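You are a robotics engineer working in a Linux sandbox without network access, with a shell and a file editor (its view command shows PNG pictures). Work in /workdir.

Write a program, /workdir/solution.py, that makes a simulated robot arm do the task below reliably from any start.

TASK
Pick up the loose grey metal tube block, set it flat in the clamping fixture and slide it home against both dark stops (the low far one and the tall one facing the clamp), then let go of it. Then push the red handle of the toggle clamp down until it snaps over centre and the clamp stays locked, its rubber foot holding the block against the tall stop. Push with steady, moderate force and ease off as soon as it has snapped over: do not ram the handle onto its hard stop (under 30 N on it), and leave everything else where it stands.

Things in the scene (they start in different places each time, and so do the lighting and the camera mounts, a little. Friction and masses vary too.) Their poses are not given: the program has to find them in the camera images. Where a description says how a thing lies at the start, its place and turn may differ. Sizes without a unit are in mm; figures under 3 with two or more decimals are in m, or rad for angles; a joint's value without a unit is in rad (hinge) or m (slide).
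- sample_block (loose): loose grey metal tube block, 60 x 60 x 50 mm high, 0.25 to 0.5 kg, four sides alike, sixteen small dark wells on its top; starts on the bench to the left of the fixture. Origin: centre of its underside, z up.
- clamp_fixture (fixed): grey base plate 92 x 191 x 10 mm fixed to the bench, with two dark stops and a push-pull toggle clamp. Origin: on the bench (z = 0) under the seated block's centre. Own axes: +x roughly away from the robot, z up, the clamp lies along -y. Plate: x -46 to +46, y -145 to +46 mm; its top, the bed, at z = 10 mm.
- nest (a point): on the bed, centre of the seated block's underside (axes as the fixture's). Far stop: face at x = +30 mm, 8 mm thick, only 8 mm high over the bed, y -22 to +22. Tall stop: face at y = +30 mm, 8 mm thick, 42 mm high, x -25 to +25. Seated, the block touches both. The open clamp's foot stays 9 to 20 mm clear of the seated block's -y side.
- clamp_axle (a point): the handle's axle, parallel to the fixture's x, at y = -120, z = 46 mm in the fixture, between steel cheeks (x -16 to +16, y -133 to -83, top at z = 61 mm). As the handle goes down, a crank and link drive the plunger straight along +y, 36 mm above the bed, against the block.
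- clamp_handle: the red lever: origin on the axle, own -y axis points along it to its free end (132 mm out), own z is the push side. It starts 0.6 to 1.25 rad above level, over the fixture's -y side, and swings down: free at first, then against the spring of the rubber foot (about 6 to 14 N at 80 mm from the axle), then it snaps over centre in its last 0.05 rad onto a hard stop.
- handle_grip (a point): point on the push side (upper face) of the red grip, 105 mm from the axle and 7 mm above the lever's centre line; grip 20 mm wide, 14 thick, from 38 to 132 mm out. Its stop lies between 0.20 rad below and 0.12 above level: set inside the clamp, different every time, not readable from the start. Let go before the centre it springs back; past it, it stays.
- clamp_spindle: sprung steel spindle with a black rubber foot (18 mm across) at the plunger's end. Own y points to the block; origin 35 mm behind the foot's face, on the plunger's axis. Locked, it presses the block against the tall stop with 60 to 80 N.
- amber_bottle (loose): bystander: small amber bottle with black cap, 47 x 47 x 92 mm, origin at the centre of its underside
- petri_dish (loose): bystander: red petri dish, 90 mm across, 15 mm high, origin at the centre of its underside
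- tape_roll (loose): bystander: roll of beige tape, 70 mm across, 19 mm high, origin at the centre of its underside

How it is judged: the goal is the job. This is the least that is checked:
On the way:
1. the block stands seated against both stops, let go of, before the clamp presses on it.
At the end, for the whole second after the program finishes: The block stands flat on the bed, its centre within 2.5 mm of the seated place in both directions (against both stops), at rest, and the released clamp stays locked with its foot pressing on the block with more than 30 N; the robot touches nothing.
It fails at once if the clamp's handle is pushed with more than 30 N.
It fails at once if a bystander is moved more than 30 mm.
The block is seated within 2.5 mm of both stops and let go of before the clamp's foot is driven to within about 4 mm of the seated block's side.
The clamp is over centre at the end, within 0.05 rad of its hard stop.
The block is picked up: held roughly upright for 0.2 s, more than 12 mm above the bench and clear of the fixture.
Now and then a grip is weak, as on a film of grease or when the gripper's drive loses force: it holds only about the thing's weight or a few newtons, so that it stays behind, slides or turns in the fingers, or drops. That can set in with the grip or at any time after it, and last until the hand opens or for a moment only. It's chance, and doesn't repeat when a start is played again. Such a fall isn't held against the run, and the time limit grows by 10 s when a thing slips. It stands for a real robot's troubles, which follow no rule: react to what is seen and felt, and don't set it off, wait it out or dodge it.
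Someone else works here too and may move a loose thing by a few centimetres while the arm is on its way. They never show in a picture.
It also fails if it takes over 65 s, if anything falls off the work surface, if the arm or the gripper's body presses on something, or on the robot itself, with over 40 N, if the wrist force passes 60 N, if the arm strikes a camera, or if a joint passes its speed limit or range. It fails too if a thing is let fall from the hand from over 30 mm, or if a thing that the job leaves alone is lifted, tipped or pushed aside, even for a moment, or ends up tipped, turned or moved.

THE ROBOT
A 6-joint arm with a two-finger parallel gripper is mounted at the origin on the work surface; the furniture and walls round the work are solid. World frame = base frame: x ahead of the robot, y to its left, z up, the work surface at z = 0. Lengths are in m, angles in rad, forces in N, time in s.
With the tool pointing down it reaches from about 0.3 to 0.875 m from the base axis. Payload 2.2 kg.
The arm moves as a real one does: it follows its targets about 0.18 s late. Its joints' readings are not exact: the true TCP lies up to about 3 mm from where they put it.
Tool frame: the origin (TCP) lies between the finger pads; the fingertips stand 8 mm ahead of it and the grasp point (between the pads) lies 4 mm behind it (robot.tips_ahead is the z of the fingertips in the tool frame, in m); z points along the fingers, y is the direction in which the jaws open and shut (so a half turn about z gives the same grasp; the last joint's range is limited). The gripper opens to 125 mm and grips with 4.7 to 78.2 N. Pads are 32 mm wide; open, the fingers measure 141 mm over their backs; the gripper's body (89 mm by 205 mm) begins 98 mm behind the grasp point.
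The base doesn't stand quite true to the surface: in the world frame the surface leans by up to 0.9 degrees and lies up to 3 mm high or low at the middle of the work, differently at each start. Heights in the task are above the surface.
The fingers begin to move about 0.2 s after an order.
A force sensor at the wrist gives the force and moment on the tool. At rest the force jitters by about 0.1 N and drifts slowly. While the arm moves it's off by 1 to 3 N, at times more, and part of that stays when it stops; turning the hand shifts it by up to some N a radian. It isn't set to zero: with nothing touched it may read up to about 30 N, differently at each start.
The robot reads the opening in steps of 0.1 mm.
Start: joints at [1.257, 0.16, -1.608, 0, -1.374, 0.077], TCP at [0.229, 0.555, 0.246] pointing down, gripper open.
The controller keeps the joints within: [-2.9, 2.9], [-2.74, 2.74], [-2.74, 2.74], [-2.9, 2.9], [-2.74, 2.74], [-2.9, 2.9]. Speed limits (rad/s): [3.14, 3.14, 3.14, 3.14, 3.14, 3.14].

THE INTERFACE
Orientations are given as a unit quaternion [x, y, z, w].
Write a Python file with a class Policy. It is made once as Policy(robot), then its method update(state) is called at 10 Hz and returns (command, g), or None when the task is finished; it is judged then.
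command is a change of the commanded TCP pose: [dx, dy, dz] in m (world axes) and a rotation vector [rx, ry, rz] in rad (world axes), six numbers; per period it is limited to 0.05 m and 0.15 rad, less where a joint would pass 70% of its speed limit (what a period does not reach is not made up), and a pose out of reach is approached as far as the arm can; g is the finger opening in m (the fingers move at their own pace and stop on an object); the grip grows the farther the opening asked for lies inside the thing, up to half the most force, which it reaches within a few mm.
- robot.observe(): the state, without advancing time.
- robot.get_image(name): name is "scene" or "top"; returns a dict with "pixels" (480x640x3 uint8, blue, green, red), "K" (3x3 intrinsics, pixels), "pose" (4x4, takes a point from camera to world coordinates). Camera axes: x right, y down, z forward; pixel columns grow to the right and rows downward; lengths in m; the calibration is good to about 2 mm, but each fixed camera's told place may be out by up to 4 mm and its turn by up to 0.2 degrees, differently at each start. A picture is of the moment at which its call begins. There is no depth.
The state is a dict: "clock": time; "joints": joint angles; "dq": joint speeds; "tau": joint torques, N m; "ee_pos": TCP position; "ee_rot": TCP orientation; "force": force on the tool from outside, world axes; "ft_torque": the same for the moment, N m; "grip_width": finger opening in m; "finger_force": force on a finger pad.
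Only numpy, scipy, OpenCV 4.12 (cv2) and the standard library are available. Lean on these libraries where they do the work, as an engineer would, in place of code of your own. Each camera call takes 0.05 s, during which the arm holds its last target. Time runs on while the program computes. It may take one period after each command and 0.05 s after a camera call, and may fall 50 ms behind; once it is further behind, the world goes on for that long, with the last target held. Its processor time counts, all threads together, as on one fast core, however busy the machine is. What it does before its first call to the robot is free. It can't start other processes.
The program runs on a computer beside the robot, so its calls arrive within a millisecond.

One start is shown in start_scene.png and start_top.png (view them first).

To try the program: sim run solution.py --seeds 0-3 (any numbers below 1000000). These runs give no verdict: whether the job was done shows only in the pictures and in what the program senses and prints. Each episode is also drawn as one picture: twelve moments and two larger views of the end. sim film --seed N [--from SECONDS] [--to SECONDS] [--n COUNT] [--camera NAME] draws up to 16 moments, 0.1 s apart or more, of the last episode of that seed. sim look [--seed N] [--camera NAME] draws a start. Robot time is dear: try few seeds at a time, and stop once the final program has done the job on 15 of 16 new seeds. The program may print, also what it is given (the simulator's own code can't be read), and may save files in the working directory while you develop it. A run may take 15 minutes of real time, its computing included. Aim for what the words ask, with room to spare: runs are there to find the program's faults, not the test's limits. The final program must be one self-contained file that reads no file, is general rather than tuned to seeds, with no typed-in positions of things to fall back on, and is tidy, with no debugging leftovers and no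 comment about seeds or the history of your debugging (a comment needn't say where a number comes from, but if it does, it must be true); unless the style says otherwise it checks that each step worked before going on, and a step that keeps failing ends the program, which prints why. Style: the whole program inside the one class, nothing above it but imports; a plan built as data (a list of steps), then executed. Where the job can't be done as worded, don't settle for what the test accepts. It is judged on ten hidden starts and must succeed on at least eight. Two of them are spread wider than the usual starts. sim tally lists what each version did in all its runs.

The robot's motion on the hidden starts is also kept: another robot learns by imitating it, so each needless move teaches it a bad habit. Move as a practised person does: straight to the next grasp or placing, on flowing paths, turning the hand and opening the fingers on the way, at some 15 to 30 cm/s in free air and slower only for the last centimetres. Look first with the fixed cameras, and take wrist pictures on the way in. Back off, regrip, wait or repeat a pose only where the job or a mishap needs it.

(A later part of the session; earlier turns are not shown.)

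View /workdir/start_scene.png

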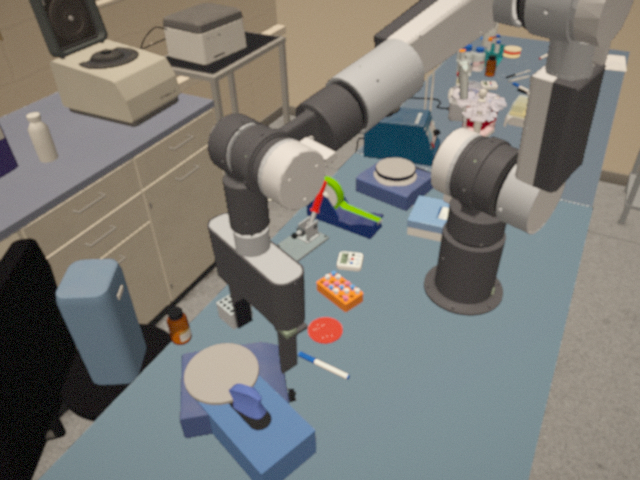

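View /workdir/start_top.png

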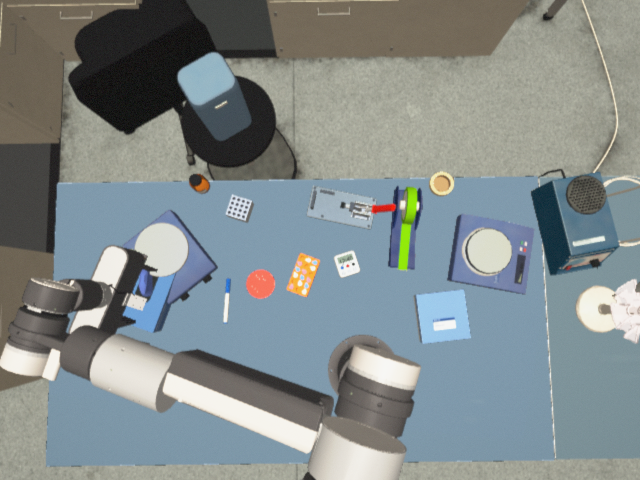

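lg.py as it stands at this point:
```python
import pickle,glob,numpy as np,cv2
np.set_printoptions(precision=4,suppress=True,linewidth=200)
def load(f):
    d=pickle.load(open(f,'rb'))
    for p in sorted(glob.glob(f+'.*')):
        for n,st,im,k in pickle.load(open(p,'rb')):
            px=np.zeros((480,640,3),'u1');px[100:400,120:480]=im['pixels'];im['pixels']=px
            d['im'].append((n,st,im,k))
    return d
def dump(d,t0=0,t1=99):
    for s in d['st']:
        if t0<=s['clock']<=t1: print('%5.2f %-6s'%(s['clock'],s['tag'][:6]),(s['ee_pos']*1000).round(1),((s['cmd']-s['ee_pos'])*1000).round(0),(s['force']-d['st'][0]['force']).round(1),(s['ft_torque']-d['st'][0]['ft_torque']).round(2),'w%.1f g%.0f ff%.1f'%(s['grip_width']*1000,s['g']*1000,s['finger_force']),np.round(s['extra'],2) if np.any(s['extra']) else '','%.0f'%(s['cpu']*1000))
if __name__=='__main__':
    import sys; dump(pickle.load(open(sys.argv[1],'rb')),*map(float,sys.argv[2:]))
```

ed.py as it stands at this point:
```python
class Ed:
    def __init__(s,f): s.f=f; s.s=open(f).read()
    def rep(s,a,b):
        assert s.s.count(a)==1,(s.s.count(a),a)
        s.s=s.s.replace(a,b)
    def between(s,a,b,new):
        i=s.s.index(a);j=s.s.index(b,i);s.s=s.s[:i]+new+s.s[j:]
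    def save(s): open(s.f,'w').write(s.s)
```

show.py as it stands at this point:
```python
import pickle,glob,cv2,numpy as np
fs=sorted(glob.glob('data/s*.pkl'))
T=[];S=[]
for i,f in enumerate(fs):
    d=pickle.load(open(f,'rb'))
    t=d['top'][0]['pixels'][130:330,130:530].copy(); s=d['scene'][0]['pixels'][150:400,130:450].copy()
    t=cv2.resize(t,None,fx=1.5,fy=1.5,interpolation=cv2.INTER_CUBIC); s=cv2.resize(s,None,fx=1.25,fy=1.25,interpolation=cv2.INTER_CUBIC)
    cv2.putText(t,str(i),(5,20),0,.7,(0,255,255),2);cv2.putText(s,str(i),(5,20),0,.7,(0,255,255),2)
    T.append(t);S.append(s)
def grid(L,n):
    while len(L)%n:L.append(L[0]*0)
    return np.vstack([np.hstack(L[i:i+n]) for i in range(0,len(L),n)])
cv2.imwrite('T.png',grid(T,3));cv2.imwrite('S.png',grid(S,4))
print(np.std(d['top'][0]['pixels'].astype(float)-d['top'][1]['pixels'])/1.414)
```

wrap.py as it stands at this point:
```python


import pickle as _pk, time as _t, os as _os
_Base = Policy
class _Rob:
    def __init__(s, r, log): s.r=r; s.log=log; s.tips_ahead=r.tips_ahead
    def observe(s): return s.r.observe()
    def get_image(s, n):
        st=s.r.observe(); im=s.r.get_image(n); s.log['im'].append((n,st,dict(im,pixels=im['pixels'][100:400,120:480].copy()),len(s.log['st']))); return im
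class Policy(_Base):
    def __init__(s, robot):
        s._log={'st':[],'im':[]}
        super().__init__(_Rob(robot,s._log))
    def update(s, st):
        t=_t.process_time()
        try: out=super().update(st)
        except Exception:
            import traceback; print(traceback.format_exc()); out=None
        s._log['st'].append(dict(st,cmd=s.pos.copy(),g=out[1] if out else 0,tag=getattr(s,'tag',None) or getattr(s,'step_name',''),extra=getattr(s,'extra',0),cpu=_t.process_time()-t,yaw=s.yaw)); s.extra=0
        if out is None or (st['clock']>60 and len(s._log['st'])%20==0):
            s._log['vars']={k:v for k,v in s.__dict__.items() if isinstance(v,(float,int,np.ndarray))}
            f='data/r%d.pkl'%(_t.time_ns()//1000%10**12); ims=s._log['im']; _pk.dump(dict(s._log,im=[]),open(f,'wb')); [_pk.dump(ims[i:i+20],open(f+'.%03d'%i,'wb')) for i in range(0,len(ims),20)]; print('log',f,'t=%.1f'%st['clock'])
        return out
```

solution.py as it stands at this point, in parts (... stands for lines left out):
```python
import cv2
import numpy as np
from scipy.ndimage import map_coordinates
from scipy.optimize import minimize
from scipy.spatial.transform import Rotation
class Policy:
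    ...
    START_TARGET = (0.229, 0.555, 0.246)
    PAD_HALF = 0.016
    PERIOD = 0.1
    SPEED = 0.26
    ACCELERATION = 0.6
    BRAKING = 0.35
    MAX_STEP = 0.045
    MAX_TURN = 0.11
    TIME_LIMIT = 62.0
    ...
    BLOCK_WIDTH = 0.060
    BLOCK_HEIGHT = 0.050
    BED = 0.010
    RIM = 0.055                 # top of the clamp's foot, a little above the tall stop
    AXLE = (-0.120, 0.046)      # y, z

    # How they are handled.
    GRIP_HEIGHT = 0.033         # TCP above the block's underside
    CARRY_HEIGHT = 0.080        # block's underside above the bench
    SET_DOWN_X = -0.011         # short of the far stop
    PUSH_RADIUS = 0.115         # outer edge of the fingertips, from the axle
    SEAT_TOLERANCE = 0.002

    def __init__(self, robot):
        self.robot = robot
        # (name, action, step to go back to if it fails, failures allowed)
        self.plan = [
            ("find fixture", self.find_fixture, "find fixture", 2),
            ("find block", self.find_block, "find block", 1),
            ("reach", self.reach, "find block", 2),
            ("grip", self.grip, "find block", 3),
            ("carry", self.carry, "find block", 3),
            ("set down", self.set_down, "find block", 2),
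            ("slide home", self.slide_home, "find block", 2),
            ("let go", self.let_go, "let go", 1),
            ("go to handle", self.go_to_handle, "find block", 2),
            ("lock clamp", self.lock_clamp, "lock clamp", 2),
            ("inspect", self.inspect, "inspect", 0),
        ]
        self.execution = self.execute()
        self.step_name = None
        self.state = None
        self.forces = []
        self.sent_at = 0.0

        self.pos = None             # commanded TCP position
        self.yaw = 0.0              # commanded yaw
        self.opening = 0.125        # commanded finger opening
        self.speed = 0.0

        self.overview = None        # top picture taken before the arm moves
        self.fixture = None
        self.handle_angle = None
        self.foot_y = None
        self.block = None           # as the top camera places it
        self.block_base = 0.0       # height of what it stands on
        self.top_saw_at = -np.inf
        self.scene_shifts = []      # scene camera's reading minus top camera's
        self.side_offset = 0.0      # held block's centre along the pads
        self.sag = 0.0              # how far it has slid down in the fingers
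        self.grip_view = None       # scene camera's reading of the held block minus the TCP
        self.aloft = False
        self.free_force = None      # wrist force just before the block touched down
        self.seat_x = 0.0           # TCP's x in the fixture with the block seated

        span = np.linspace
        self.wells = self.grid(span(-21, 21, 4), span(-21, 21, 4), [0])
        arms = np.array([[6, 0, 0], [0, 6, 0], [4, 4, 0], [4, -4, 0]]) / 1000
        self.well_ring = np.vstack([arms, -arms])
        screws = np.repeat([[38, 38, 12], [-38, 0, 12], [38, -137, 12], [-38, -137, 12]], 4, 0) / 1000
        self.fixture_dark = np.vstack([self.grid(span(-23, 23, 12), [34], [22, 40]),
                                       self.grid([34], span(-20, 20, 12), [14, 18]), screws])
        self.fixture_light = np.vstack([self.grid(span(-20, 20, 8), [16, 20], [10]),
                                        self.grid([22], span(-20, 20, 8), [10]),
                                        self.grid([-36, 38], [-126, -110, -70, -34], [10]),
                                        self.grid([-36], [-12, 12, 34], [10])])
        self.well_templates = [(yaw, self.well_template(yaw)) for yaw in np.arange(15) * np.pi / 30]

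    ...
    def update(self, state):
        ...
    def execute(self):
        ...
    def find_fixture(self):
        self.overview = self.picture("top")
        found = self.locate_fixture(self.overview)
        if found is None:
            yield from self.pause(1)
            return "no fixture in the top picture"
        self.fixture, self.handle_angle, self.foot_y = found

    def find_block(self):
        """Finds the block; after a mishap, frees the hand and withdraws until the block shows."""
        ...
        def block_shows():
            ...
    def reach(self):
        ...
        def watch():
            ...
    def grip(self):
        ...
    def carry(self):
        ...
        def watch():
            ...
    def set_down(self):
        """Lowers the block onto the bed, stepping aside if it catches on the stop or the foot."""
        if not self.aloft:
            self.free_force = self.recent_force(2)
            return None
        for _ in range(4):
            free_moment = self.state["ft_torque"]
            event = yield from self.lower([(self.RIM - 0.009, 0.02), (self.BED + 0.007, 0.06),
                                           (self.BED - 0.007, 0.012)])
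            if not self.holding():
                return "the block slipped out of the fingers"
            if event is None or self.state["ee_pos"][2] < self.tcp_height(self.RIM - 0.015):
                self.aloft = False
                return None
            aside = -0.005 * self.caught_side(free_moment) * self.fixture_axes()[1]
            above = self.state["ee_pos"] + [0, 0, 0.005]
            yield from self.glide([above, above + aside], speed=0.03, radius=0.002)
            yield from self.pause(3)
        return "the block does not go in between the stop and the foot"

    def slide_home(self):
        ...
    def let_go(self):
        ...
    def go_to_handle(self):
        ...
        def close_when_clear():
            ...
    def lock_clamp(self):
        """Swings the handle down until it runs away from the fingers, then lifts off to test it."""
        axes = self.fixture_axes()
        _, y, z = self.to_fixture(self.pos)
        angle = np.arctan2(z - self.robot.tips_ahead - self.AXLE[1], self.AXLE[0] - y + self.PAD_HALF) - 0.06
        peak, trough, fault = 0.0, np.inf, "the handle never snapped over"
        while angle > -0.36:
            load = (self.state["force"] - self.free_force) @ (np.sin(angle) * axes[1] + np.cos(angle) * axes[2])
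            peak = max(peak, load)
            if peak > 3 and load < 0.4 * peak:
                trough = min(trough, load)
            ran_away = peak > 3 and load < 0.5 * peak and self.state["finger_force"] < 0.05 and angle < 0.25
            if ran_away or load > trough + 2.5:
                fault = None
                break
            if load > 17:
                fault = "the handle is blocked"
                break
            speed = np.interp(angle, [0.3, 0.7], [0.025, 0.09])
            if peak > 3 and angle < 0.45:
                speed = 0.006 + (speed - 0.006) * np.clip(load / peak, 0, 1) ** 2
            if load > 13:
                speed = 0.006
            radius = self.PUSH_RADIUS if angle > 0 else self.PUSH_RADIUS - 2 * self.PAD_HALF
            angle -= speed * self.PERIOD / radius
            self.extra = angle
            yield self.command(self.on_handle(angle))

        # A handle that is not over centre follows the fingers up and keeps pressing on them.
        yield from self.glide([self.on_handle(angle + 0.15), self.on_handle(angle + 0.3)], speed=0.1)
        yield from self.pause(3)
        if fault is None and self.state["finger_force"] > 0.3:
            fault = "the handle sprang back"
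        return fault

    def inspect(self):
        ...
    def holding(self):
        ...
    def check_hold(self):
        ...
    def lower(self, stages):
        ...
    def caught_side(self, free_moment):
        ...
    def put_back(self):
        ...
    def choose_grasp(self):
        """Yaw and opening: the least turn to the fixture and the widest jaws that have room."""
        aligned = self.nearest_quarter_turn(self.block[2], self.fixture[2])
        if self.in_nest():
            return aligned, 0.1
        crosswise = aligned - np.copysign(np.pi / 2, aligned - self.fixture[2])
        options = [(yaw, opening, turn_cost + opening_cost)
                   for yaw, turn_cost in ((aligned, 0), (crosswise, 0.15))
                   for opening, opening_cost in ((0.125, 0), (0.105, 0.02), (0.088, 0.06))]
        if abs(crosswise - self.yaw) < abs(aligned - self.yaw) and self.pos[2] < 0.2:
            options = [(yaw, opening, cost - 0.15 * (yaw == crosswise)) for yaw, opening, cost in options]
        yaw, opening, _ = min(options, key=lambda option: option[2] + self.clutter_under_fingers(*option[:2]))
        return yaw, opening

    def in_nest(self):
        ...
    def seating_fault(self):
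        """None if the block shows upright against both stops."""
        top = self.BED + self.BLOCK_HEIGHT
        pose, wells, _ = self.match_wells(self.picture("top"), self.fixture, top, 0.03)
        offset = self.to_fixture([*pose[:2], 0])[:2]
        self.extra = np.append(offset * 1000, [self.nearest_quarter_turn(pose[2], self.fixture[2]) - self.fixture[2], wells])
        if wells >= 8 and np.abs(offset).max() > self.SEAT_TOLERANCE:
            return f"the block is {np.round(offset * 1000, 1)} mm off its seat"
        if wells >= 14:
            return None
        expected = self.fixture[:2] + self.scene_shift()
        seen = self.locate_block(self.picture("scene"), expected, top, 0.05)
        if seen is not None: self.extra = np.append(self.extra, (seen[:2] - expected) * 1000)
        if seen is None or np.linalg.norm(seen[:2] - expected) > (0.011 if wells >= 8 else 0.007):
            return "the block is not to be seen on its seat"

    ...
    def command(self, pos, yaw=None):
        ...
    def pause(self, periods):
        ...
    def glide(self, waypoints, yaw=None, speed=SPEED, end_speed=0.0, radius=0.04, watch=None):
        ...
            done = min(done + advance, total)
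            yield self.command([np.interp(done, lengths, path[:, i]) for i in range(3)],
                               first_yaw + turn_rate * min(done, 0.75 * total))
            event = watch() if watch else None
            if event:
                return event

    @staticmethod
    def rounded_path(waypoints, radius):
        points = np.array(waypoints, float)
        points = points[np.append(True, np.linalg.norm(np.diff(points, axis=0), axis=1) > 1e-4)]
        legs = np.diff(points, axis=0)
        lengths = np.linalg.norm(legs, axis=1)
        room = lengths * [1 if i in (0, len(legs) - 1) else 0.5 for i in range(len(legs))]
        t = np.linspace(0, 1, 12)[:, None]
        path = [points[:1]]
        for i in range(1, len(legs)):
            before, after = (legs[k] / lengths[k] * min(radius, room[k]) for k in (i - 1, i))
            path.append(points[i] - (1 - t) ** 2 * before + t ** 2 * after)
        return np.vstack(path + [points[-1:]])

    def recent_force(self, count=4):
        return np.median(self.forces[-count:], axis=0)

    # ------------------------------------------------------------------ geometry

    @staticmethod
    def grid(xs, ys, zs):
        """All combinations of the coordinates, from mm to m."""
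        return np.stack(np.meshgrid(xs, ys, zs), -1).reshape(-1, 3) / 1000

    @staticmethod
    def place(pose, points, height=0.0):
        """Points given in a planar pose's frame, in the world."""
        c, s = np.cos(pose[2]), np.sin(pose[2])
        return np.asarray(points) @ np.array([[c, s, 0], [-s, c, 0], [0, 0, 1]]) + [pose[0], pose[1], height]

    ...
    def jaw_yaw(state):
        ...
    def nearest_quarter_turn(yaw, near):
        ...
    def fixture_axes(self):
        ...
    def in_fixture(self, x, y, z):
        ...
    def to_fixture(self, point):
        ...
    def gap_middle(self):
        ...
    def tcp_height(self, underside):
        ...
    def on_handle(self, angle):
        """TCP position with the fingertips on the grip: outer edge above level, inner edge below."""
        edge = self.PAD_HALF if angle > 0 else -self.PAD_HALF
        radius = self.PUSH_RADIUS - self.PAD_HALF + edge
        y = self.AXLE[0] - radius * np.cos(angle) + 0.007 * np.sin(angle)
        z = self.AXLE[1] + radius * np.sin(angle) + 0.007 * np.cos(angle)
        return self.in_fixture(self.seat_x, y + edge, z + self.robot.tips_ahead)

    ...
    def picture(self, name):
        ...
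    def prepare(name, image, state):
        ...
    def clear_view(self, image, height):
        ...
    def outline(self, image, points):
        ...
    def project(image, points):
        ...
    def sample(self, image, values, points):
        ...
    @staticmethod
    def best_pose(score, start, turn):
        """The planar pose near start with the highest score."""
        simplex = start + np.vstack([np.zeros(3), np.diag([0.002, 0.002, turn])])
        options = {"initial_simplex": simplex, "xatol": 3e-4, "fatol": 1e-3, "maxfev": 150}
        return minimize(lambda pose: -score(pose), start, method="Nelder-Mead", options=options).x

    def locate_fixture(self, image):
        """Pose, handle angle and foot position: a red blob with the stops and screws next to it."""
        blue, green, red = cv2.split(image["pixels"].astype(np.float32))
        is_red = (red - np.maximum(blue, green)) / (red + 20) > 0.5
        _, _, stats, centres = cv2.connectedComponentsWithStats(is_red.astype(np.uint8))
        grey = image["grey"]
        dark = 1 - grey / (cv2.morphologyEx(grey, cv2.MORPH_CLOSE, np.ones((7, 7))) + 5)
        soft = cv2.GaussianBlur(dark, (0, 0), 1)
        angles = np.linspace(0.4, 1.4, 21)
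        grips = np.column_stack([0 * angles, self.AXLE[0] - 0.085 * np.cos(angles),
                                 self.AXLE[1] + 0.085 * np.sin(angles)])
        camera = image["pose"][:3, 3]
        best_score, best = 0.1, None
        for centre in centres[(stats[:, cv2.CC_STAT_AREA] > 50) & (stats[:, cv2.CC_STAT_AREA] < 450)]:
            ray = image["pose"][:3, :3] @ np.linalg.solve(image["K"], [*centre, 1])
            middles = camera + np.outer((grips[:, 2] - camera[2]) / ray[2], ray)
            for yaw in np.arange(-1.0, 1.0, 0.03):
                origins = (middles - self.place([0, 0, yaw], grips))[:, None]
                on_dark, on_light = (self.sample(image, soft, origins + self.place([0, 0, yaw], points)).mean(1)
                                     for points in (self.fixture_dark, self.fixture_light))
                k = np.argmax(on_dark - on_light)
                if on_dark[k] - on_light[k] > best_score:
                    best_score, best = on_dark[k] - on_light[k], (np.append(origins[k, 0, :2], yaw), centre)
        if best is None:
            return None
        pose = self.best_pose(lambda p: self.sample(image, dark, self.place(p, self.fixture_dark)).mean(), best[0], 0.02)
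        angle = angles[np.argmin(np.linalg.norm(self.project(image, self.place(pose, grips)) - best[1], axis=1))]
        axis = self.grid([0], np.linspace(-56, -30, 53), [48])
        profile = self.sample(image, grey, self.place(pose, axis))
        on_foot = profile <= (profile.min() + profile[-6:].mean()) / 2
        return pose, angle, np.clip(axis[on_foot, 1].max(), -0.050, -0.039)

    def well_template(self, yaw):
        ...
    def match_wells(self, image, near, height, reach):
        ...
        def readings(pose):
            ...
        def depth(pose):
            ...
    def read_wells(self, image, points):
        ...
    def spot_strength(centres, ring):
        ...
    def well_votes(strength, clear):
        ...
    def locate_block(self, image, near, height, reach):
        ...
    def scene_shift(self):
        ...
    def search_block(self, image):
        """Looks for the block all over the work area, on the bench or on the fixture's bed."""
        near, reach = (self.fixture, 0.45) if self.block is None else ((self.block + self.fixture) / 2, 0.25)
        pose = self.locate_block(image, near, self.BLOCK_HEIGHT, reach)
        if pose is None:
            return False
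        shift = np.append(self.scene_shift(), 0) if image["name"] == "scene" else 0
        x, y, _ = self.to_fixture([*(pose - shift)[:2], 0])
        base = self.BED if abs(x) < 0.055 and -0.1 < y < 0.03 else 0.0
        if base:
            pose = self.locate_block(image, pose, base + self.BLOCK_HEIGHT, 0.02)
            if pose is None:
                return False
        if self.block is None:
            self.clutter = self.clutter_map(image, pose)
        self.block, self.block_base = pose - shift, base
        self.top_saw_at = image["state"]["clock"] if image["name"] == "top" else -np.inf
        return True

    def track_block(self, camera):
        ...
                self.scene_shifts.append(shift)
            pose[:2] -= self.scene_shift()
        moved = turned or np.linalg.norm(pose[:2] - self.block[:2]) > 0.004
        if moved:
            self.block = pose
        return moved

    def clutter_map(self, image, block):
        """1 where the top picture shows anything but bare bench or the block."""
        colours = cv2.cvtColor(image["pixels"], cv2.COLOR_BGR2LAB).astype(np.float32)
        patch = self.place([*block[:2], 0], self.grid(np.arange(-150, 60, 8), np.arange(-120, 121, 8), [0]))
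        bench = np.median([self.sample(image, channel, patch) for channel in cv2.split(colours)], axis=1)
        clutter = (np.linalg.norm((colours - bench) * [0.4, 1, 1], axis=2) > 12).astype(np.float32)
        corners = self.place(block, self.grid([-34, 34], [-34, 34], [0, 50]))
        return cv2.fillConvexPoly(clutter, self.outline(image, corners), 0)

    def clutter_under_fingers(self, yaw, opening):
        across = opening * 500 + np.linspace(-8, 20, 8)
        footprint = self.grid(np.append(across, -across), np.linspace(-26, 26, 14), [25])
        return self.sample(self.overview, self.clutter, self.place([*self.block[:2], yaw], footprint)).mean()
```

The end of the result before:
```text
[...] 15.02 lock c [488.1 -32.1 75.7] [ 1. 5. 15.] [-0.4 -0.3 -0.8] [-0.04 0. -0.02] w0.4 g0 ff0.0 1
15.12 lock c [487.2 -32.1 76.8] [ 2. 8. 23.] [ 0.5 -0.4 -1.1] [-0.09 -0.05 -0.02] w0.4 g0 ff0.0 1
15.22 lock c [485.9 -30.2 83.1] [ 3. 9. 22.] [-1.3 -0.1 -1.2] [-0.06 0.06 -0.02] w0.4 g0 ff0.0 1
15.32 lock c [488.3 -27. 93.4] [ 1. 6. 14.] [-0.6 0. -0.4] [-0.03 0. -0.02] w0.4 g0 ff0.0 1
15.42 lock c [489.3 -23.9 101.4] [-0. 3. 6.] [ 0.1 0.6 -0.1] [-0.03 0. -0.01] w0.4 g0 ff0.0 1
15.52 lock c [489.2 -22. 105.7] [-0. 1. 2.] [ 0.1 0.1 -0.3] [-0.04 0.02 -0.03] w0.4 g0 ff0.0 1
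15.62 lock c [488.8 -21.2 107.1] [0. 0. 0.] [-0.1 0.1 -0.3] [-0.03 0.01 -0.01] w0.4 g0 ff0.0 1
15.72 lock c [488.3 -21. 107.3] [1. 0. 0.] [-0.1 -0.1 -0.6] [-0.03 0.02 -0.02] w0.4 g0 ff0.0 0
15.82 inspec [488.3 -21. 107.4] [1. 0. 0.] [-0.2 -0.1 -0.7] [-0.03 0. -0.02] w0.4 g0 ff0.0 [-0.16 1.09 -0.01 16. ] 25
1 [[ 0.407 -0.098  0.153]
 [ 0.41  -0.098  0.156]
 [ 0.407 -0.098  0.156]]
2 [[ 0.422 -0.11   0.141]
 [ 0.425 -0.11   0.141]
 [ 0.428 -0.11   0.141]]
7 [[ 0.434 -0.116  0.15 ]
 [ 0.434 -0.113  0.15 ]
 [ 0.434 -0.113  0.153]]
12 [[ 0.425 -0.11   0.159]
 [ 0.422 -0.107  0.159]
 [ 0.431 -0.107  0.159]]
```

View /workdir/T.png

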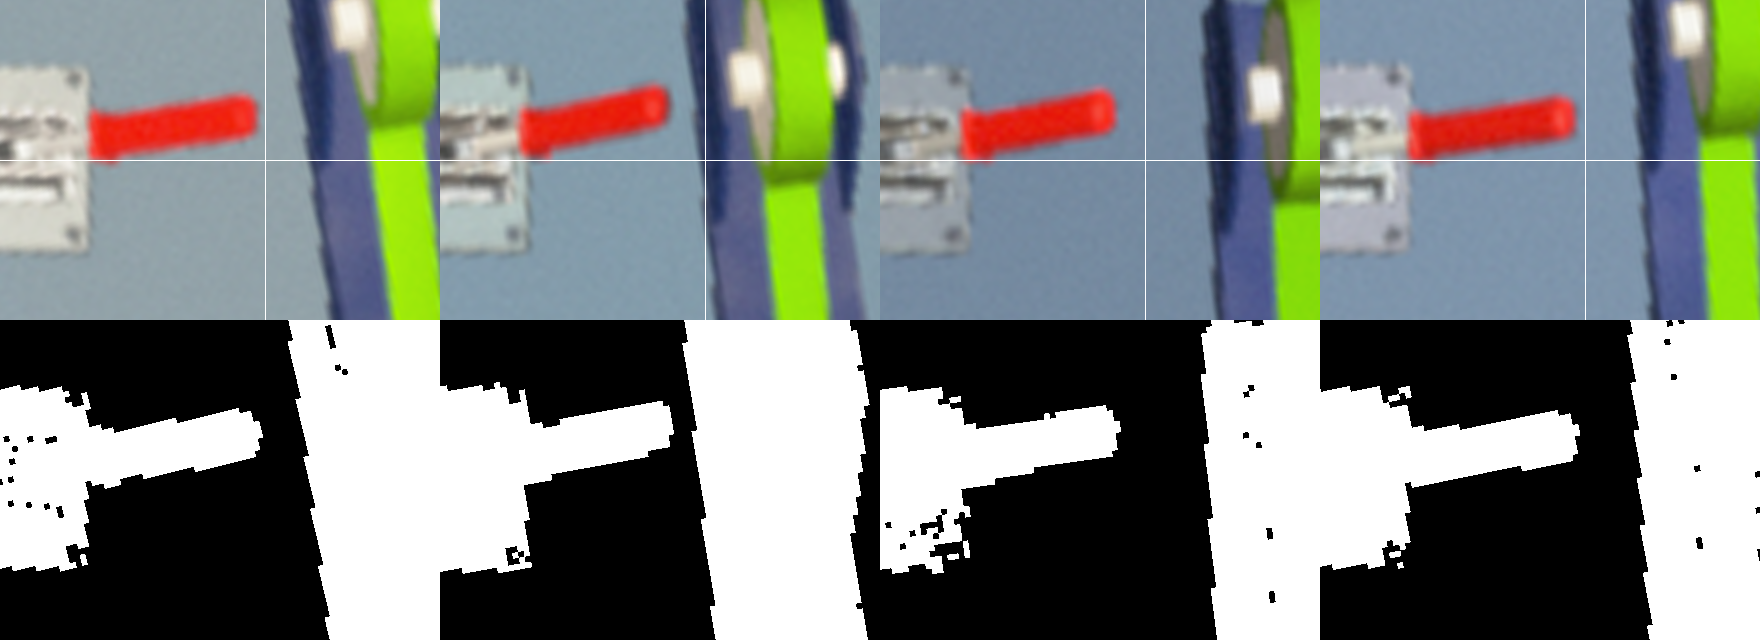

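```bash
cd /workdir; python3 - <<'E'
from lg import *
from solution import Policy
class R: tips_ahead=.008
d=pickle.load(open(sorted(glob.glob('data/s*.pkl'))[2],'rb'));p=Policy(R())
out=[]
for n,b in(('top',(360,165,440,245)),('scene',(295,160,375,240))):
    px=np.mean([a['pixels'] for a in d[n]],0).astype('u1')
    t=cv2.resize(px[b[1]:b[3],b[0]:b[2]],None,fx=10,fy=10,interpolation=cv2.INTER_CUBIC)
    for z in (.09,.11,.13,.15):
        ray=d['top'][0]['pose'][:3,:3]@np.linalg.solve(d['top'][0]['K'],[401.5,199,1]);o=d['top'][0]['pose'][:3,3]
        P=o+ray*(z-o[2])/ray[2]+(np.array([-.0065,.0044,0]) if n=='scene' else 0)
        uv=(p.project(d[n][0],P)-b[:2]+.5)*10;cv2.circle(t,tuple(uv.astype(int)),4,(0,0,0),-1);cv2.putText(t,str(z),tuple(uv.astype(int)+8),0,.6,(0,0,0),2);print(P)
    out.append(t)
cv2.imwrite('T.png',np.hstack(out))
# seat views
T=[]
for f in ['data/r221182718789.pkl','data/r221187275844.pkl','data/r221180444000.pkl']:
    d=load(f);p.fixture=d['vars']['fixture'];tops=[x for x in d['im'] if x[0]=='top']
    row=[]
    for n,st,im,k in (tops[0],tops[-2],tops[-1]):
        I=p.prepare(n,im,st);r=p.match_wells(I,p.fixture,.06,.03);print(p.to_fixture([*r[0][:2],0])*1000,r[1:])
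        X,Y=np.meshgrid(np.arange(.06,-.06,-.0003),np.arange(.06,-.06,-.0003),indexing='ij')
        row.append(cv2.remap(I['pixels'],p.project(I,p.place(p.fixture,np.dstack([X,Y,X*0]),.052)).astype('f4'),None,cv2.INTER_CUBIC))
        for q in(100,300): row[-1][q,::4]=(0,0,255);row[-1][::4,q]=(0,0,255)
    T.append(np.hstack(row))
cv2.imwrite('S.png',np.vstack(T))
E
```

View /workdir/T.png

View /workdir/S.png

```text
[ 0.4384 -0.1169  0.09  ]
[ 0.4353 -0.1138  0.11  ]
[ 0.4322 -0.1106  0.13  ]
[ 0.4291 -0.1075  0.15  ]
[ 0.4319 -0.1125  0.09  ]
[ 0.4288 -0.1094  0.11  ]
[ 0.4257 -0.1062  0.13  ]
[ 0.4226 -0.1031  0.15  ]
[-5.7506  9.6629  0.    ] (np.int64(1), np.int64(15))
[1.5103 0.5331 0.    ] (np.int64(9), np.int64(7))
[1.5261 1.3403 0.    ] (np.int64(16), np.int64(0))
[21.9501  6.1802  0.    ] (0, 16)
[-0.2724  0.5528  0.    ] (np.int64(14), np.int64(2))
[-0.1639  1.0878  0.    ] (np.int64(16), np.int64(0))
[6.5315 7.5723 0.    ] (0, 16)
[0.8706 1.3644 0.    ] (np.int64(6), np.int64(10))
[0.9996 1.3757 0.    ] (np.int64(16), np.int64(0))
```

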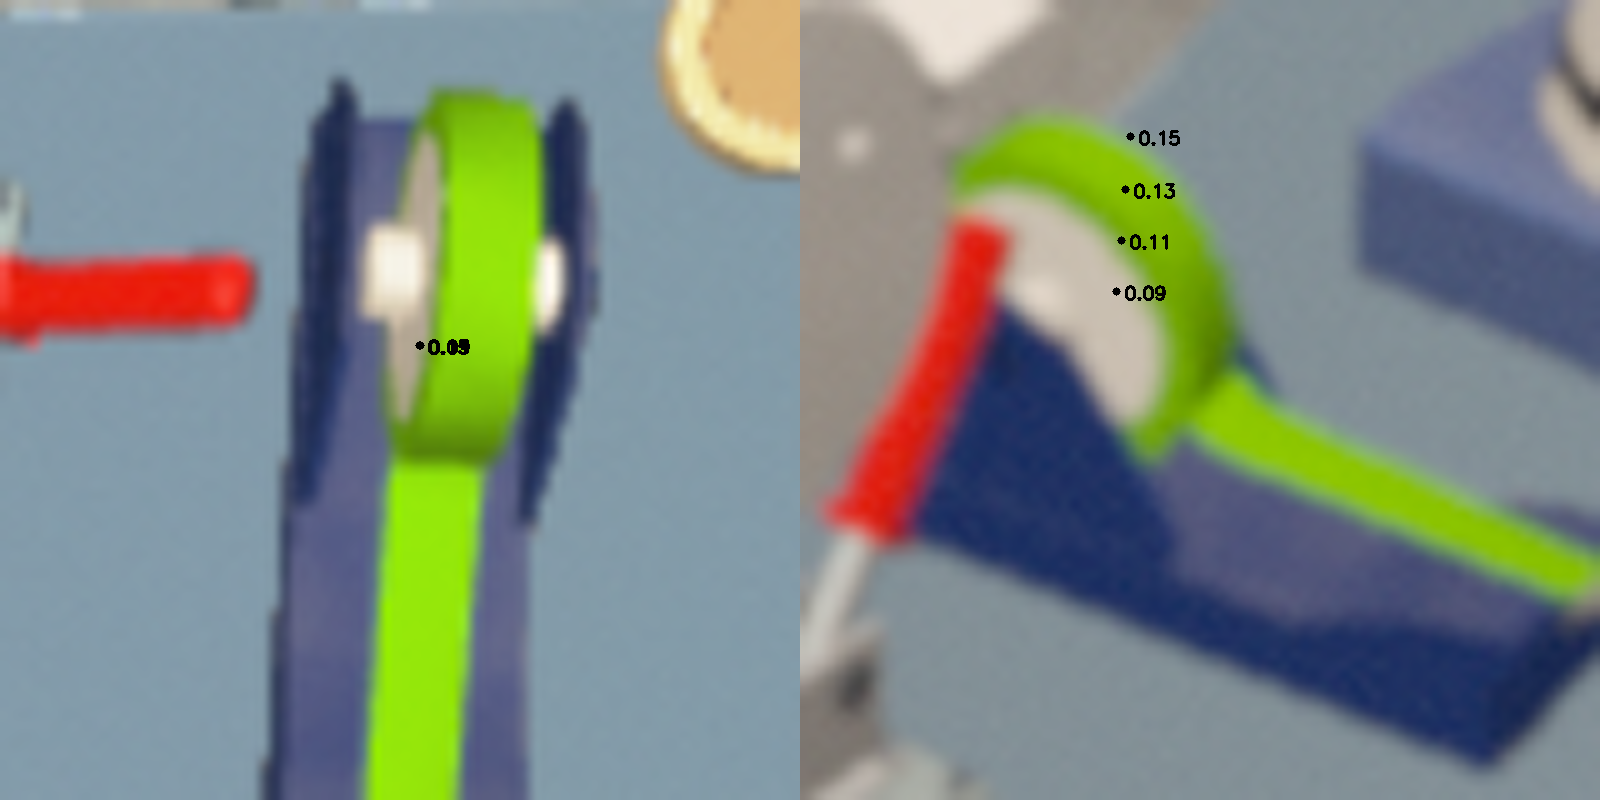

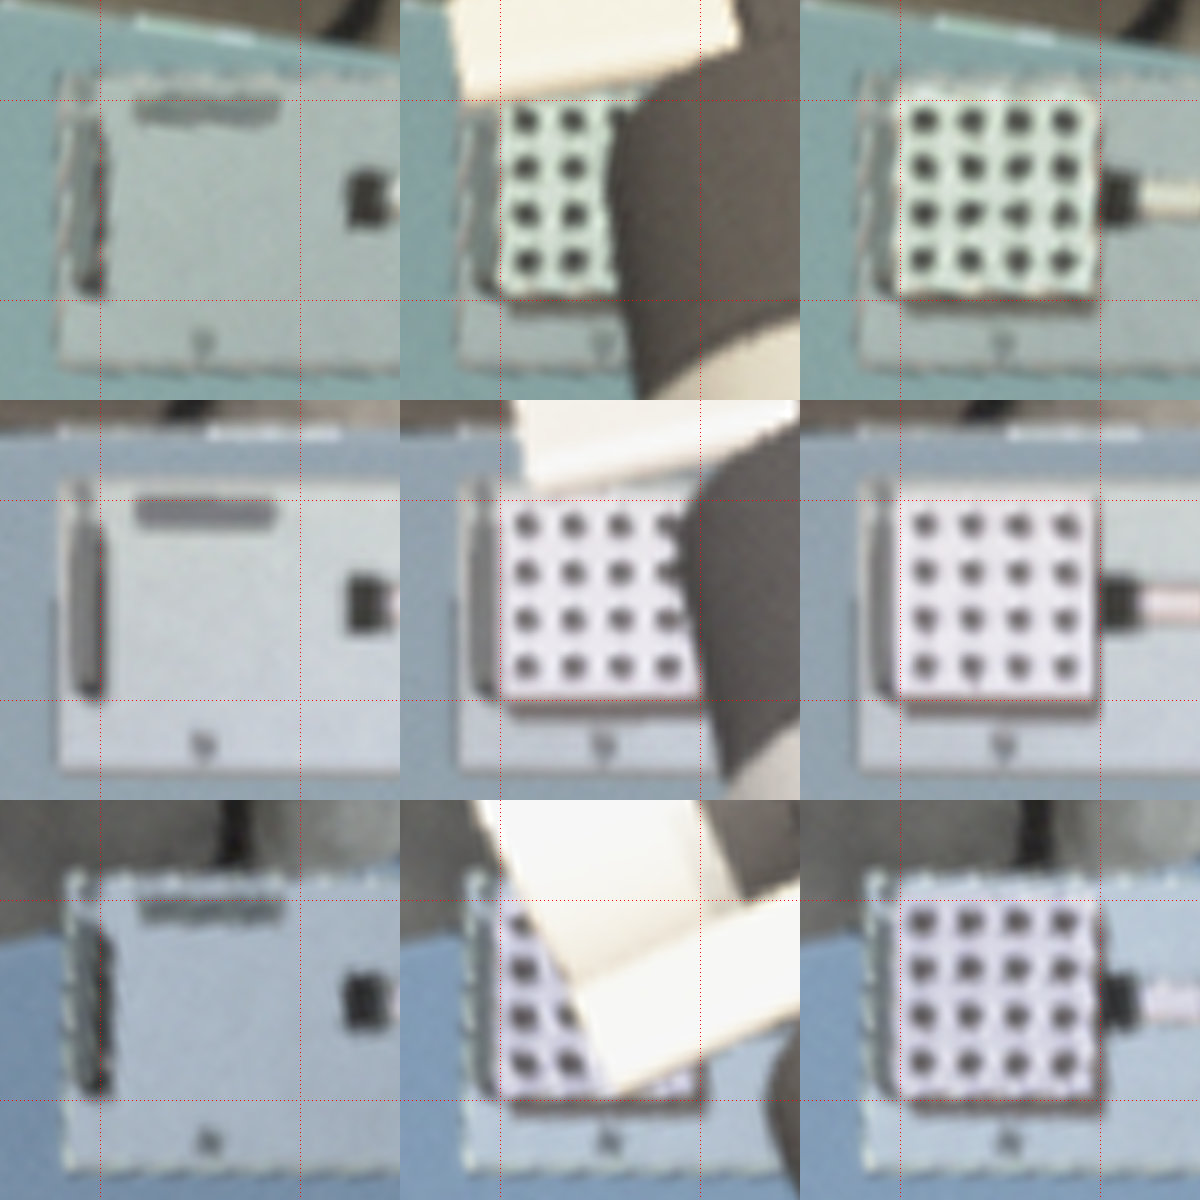

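```bash
cd /workdir; python3 - <<'E'
from ed import Ed
e=Ed('solution.py')
e.rep("""    PUSH_RADIUS = 0.115         # outer edge of the fingertips, from the axle
    SEAT_TOLERANCE = 0.002
""","""    PUSH_RADII = (0.076, 0.112)     # least and most for the fingertips' outer edge, from the axle
""")
e.rep("        self.seat_x = 0.0 ","        self.push_radius = None\n        self.seat_x = 0.0 ")
e.rep("        self.fixture = None\n","        self.clutter = None\n        self.fixture = None\n")
e.rep("""        self.fixture, self.handle_angle, self.foot_y = found
""","""        self.fixture, self.handle_angle, self.foot_y = found
        self.clutter = self.clutter_map(self.overview)
        self.push_radius = np.clip(self.room_behind_axle() - 0.012, *self.PUSH_RADII)
""")
e.rep("""        if self.block is None:
            self.clutter = self.clutter_map(image, pose)
""","""        if self.block is None:
            corners = self.place(pose, self.grid([-34, 34], [-34, 34], [0, 50]))
            cv2.fillConvexPoly(self.clutter, self.outline(image, corners), 0)
""")
e.between("    def clutter_map(","    def clutter_under",'''    def clutter_map(self, image):
        """1 where the top picture shows something standing on the bench, the handle excepted."""
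        colours = cv2.cvtColor(image["pixels"], cv2.COLOR_BGR2LAB).astype(np.float32)
        patch = self.place(self.fixture, self.grid(np.arange(-200, -50, 8), np.arange(-200, 250, 8), [0]))
        bench = np.median([self.sample(image, channel, patch) for channel in cv2.split(colours)], axis=1)
        bare = (np.linalg.norm((colours - bench) * [0.4, 1, 1], axis=2) < 12).astype(np.uint8)
        regions, _ = cv2.findContours(cv2.erode(bare, np.ones((3, 3))), cv2.RETR_EXTERNAL, cv2.CHAIN_APPROX_SIMPLE)
        inside = self.project(image, patch.mean(0))
        hulls = [cv2.convexHull(region) for region in regions]
        hull = max(hulls, key=lambda h: cv2.pointPolygonTest(h, inside, True))
        on_bench = cv2.erode(cv2.fillConvexPoly(np.zeros_like(bare), hull, 1), np.ones((5, 5)))
        handle = cv2.dilate(self.red_mask(image), np.ones((7, 7)))
        return (on_bench * (1 - bare) * (1 - handle)).astype(np.float32)

    def room_behind_axle(self):
        """Distance from the axle to the first thing under the handle's sweep."""
        distances = np.arange(45, 150, 2)
        strip = self.grid(np.linspace(-22, 22, 12), self.AXLE[0] * 1000 - distances, [0])
        taken = self.sample(self.overview, self.clutter, self.place(self.fixture, strip)).reshape(-1, 12).mean(1) > 0.25
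        return (distances[taken.argmax()] if taken.any() else distances[-1]) / 1000

''')
e.between("        blue, green, red = cv2.split","        grey = image",'''        _, _, stats, centres = cv2.connectedComponentsWithStats(self.red_mask(image))
''')
e.rep("    def locate_fixture(self, image):",'''    @staticmethod
    def red_mask(image):
        blue, green, red = cv2.split(image["pixels"].astype(np.float32))
        return ((red - np.maximum(blue, green)) / (red + 20) > 0.5).astype(np.uint8)

    def locate_fixture(self, image):''')
e.rep("        radius = self.PUSH_RADIUS - self.PAD_HALF + edge","        radius = self.push_radius - self.PAD_HALF + edge")
e.between("        peak, trough, fault = 0.0","        # A handle that is not",'''        inner_radius = self.push_radius - 2 * self.PAD_HALF
        peak, trough, fault = 0.0, np.inf, "the handle never snapped over"
        while angle > -0.36:
            # The two pads share the push and read it free of the wrist sensor's drift.
            push_side = np.sin(angle) * axes[1] + np.cos(angle) * axes[2]
            load = max(2 * self.state["finger_force"], (self.state["force"] - self.free_force) @ push_side - 2)
            peak = max(peak, load)
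            past_peak = peak > 2.5 and angle < 0.45
            if past_peak and load < 0.4 * peak:
                trough = min(trough, load)
            if past_peak and (load < 0.1 or load > trough + max(2.0, 0.3 * peak)):
                fault = None
                break
            spring_limit = min(14 * 0.08 / (self.push_radius if angle > 0.08 else inner_radius), 19)
            if load > spring_limit + 3:
                fault = "the handle is blocked"
                break
            rate = np.interp(angle, [0.3, 0.7], [0.22, 0.8])
            if past_peak:
                rate = 0.06 + (rate - 0.06) * (load / peak) ** 2
            angle -= (0.06 if load > spring_limit else rate) * self.PERIOD
            self.extra = angle
            yield self.command(self.on_handle(angle))

''')
e.rep("np.abs(offset).max() > self.SEAT_TOLERANCE","(offset.min() < -0.0015 or offset.max() > 0.004)")
e.rep("(self.BED + 0.007, 0.06)","(self.BED + 0.006, 0.06)")
e.rep("""        if abs(crosswise - self.yaw) < abs(aligned - self.yaw) and self.pos[2] < 0.2:
            options = [(yaw, opening, cost - 0.15 * (yaw == crosswise)) for yaw, opening, cost in options]
""","""        if abs(crosswise - self.yaw) < 0.3 and self.pos[2] < 0.2:
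            options = [(yaw, opening, cost - 0.2 * (yaw == crosswise)) for yaw, opening, cost in options]
""")
e.save()
e=Ed('wrap.py')
e.rep("print('log',f,'t=%.1f'%st['clock'])","print('log',f,'t=%.1f'%st['clock'],'r',s.push_radius,'shift',(s.scene_shift()*1000).round(1),len(s.scene_shifts),'pushpeak',max([2*x['finger_force'] for x in s._log['st'] if x['tag']=='lock clamp'] or [0]),s._seats)")
e.rep("    def update(s, st):\n","    def seating_fault(s):\n        r=super().seating_fault(); s._seats.append(np.round(s.extra,2).tolist()); return r\n    def update(s, st):\n")
e.rep("s._log={'st'","s._seats=[]; s._log={'st'")
e.save()
E
python3 - <<'E'
from lg import *
from solution import Policy
class R: tips_ahead=.008
T=[]
for i,f in enumerate(sorted(glob.glob('data/s*.pkl'))):
    d=pickle.load(open(f,'rb'));p=Policy(R());p.picture=lambda n:p.prepare(n,d[n][0],d['st']);list(p.find_fixture());list(p.find_block())
    p.pos=d['st']['ee_pos'];p.yaw=p.jaw_yaw(d['st']);print(i,p.room_behind_axle(),p.push_radius,np.round(p.choose_grasp(),3))
    T.append(p.clutter[130:330,130:530]*255)
cv2.imwrite('T.png',np.vstack([np.hstack(T[i:i+4]) for i in (0,4,8)]))
E
```

View /workdir/T.png

```text
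0 0.149 0.112 [-0.306  0.125]
1 0.133 0.112 [-0.333  0.125]
2 0.109 0.097 [0.326 0.125]
3 0.149 0.112 [-0.561  0.105]
4 0.149 0.112 [-0.886  0.125]
5 0.149 0.112 [-0.588  0.125]
6 0.149 0.112 [-0.412  0.105]
7 0.143 0.112 [-0.897  0.125]
8 0.149 0.112 [0.84  0.125]
9 0.149 0.112 [0.623 0.125]
10 0.149 0.112 [-0.6    0.125]
11 0.149 0.112 [-0.194  0.088]
12 0.139 0.112 [-0.636  0.125]
13 0.149 0.112 [-0.418  0.105]
[ WARN:0@2.296] global loadsave.cpp:1063 imwrite_ Unsupported depth image for selected encoder is fallbacked to CV_8U.
```

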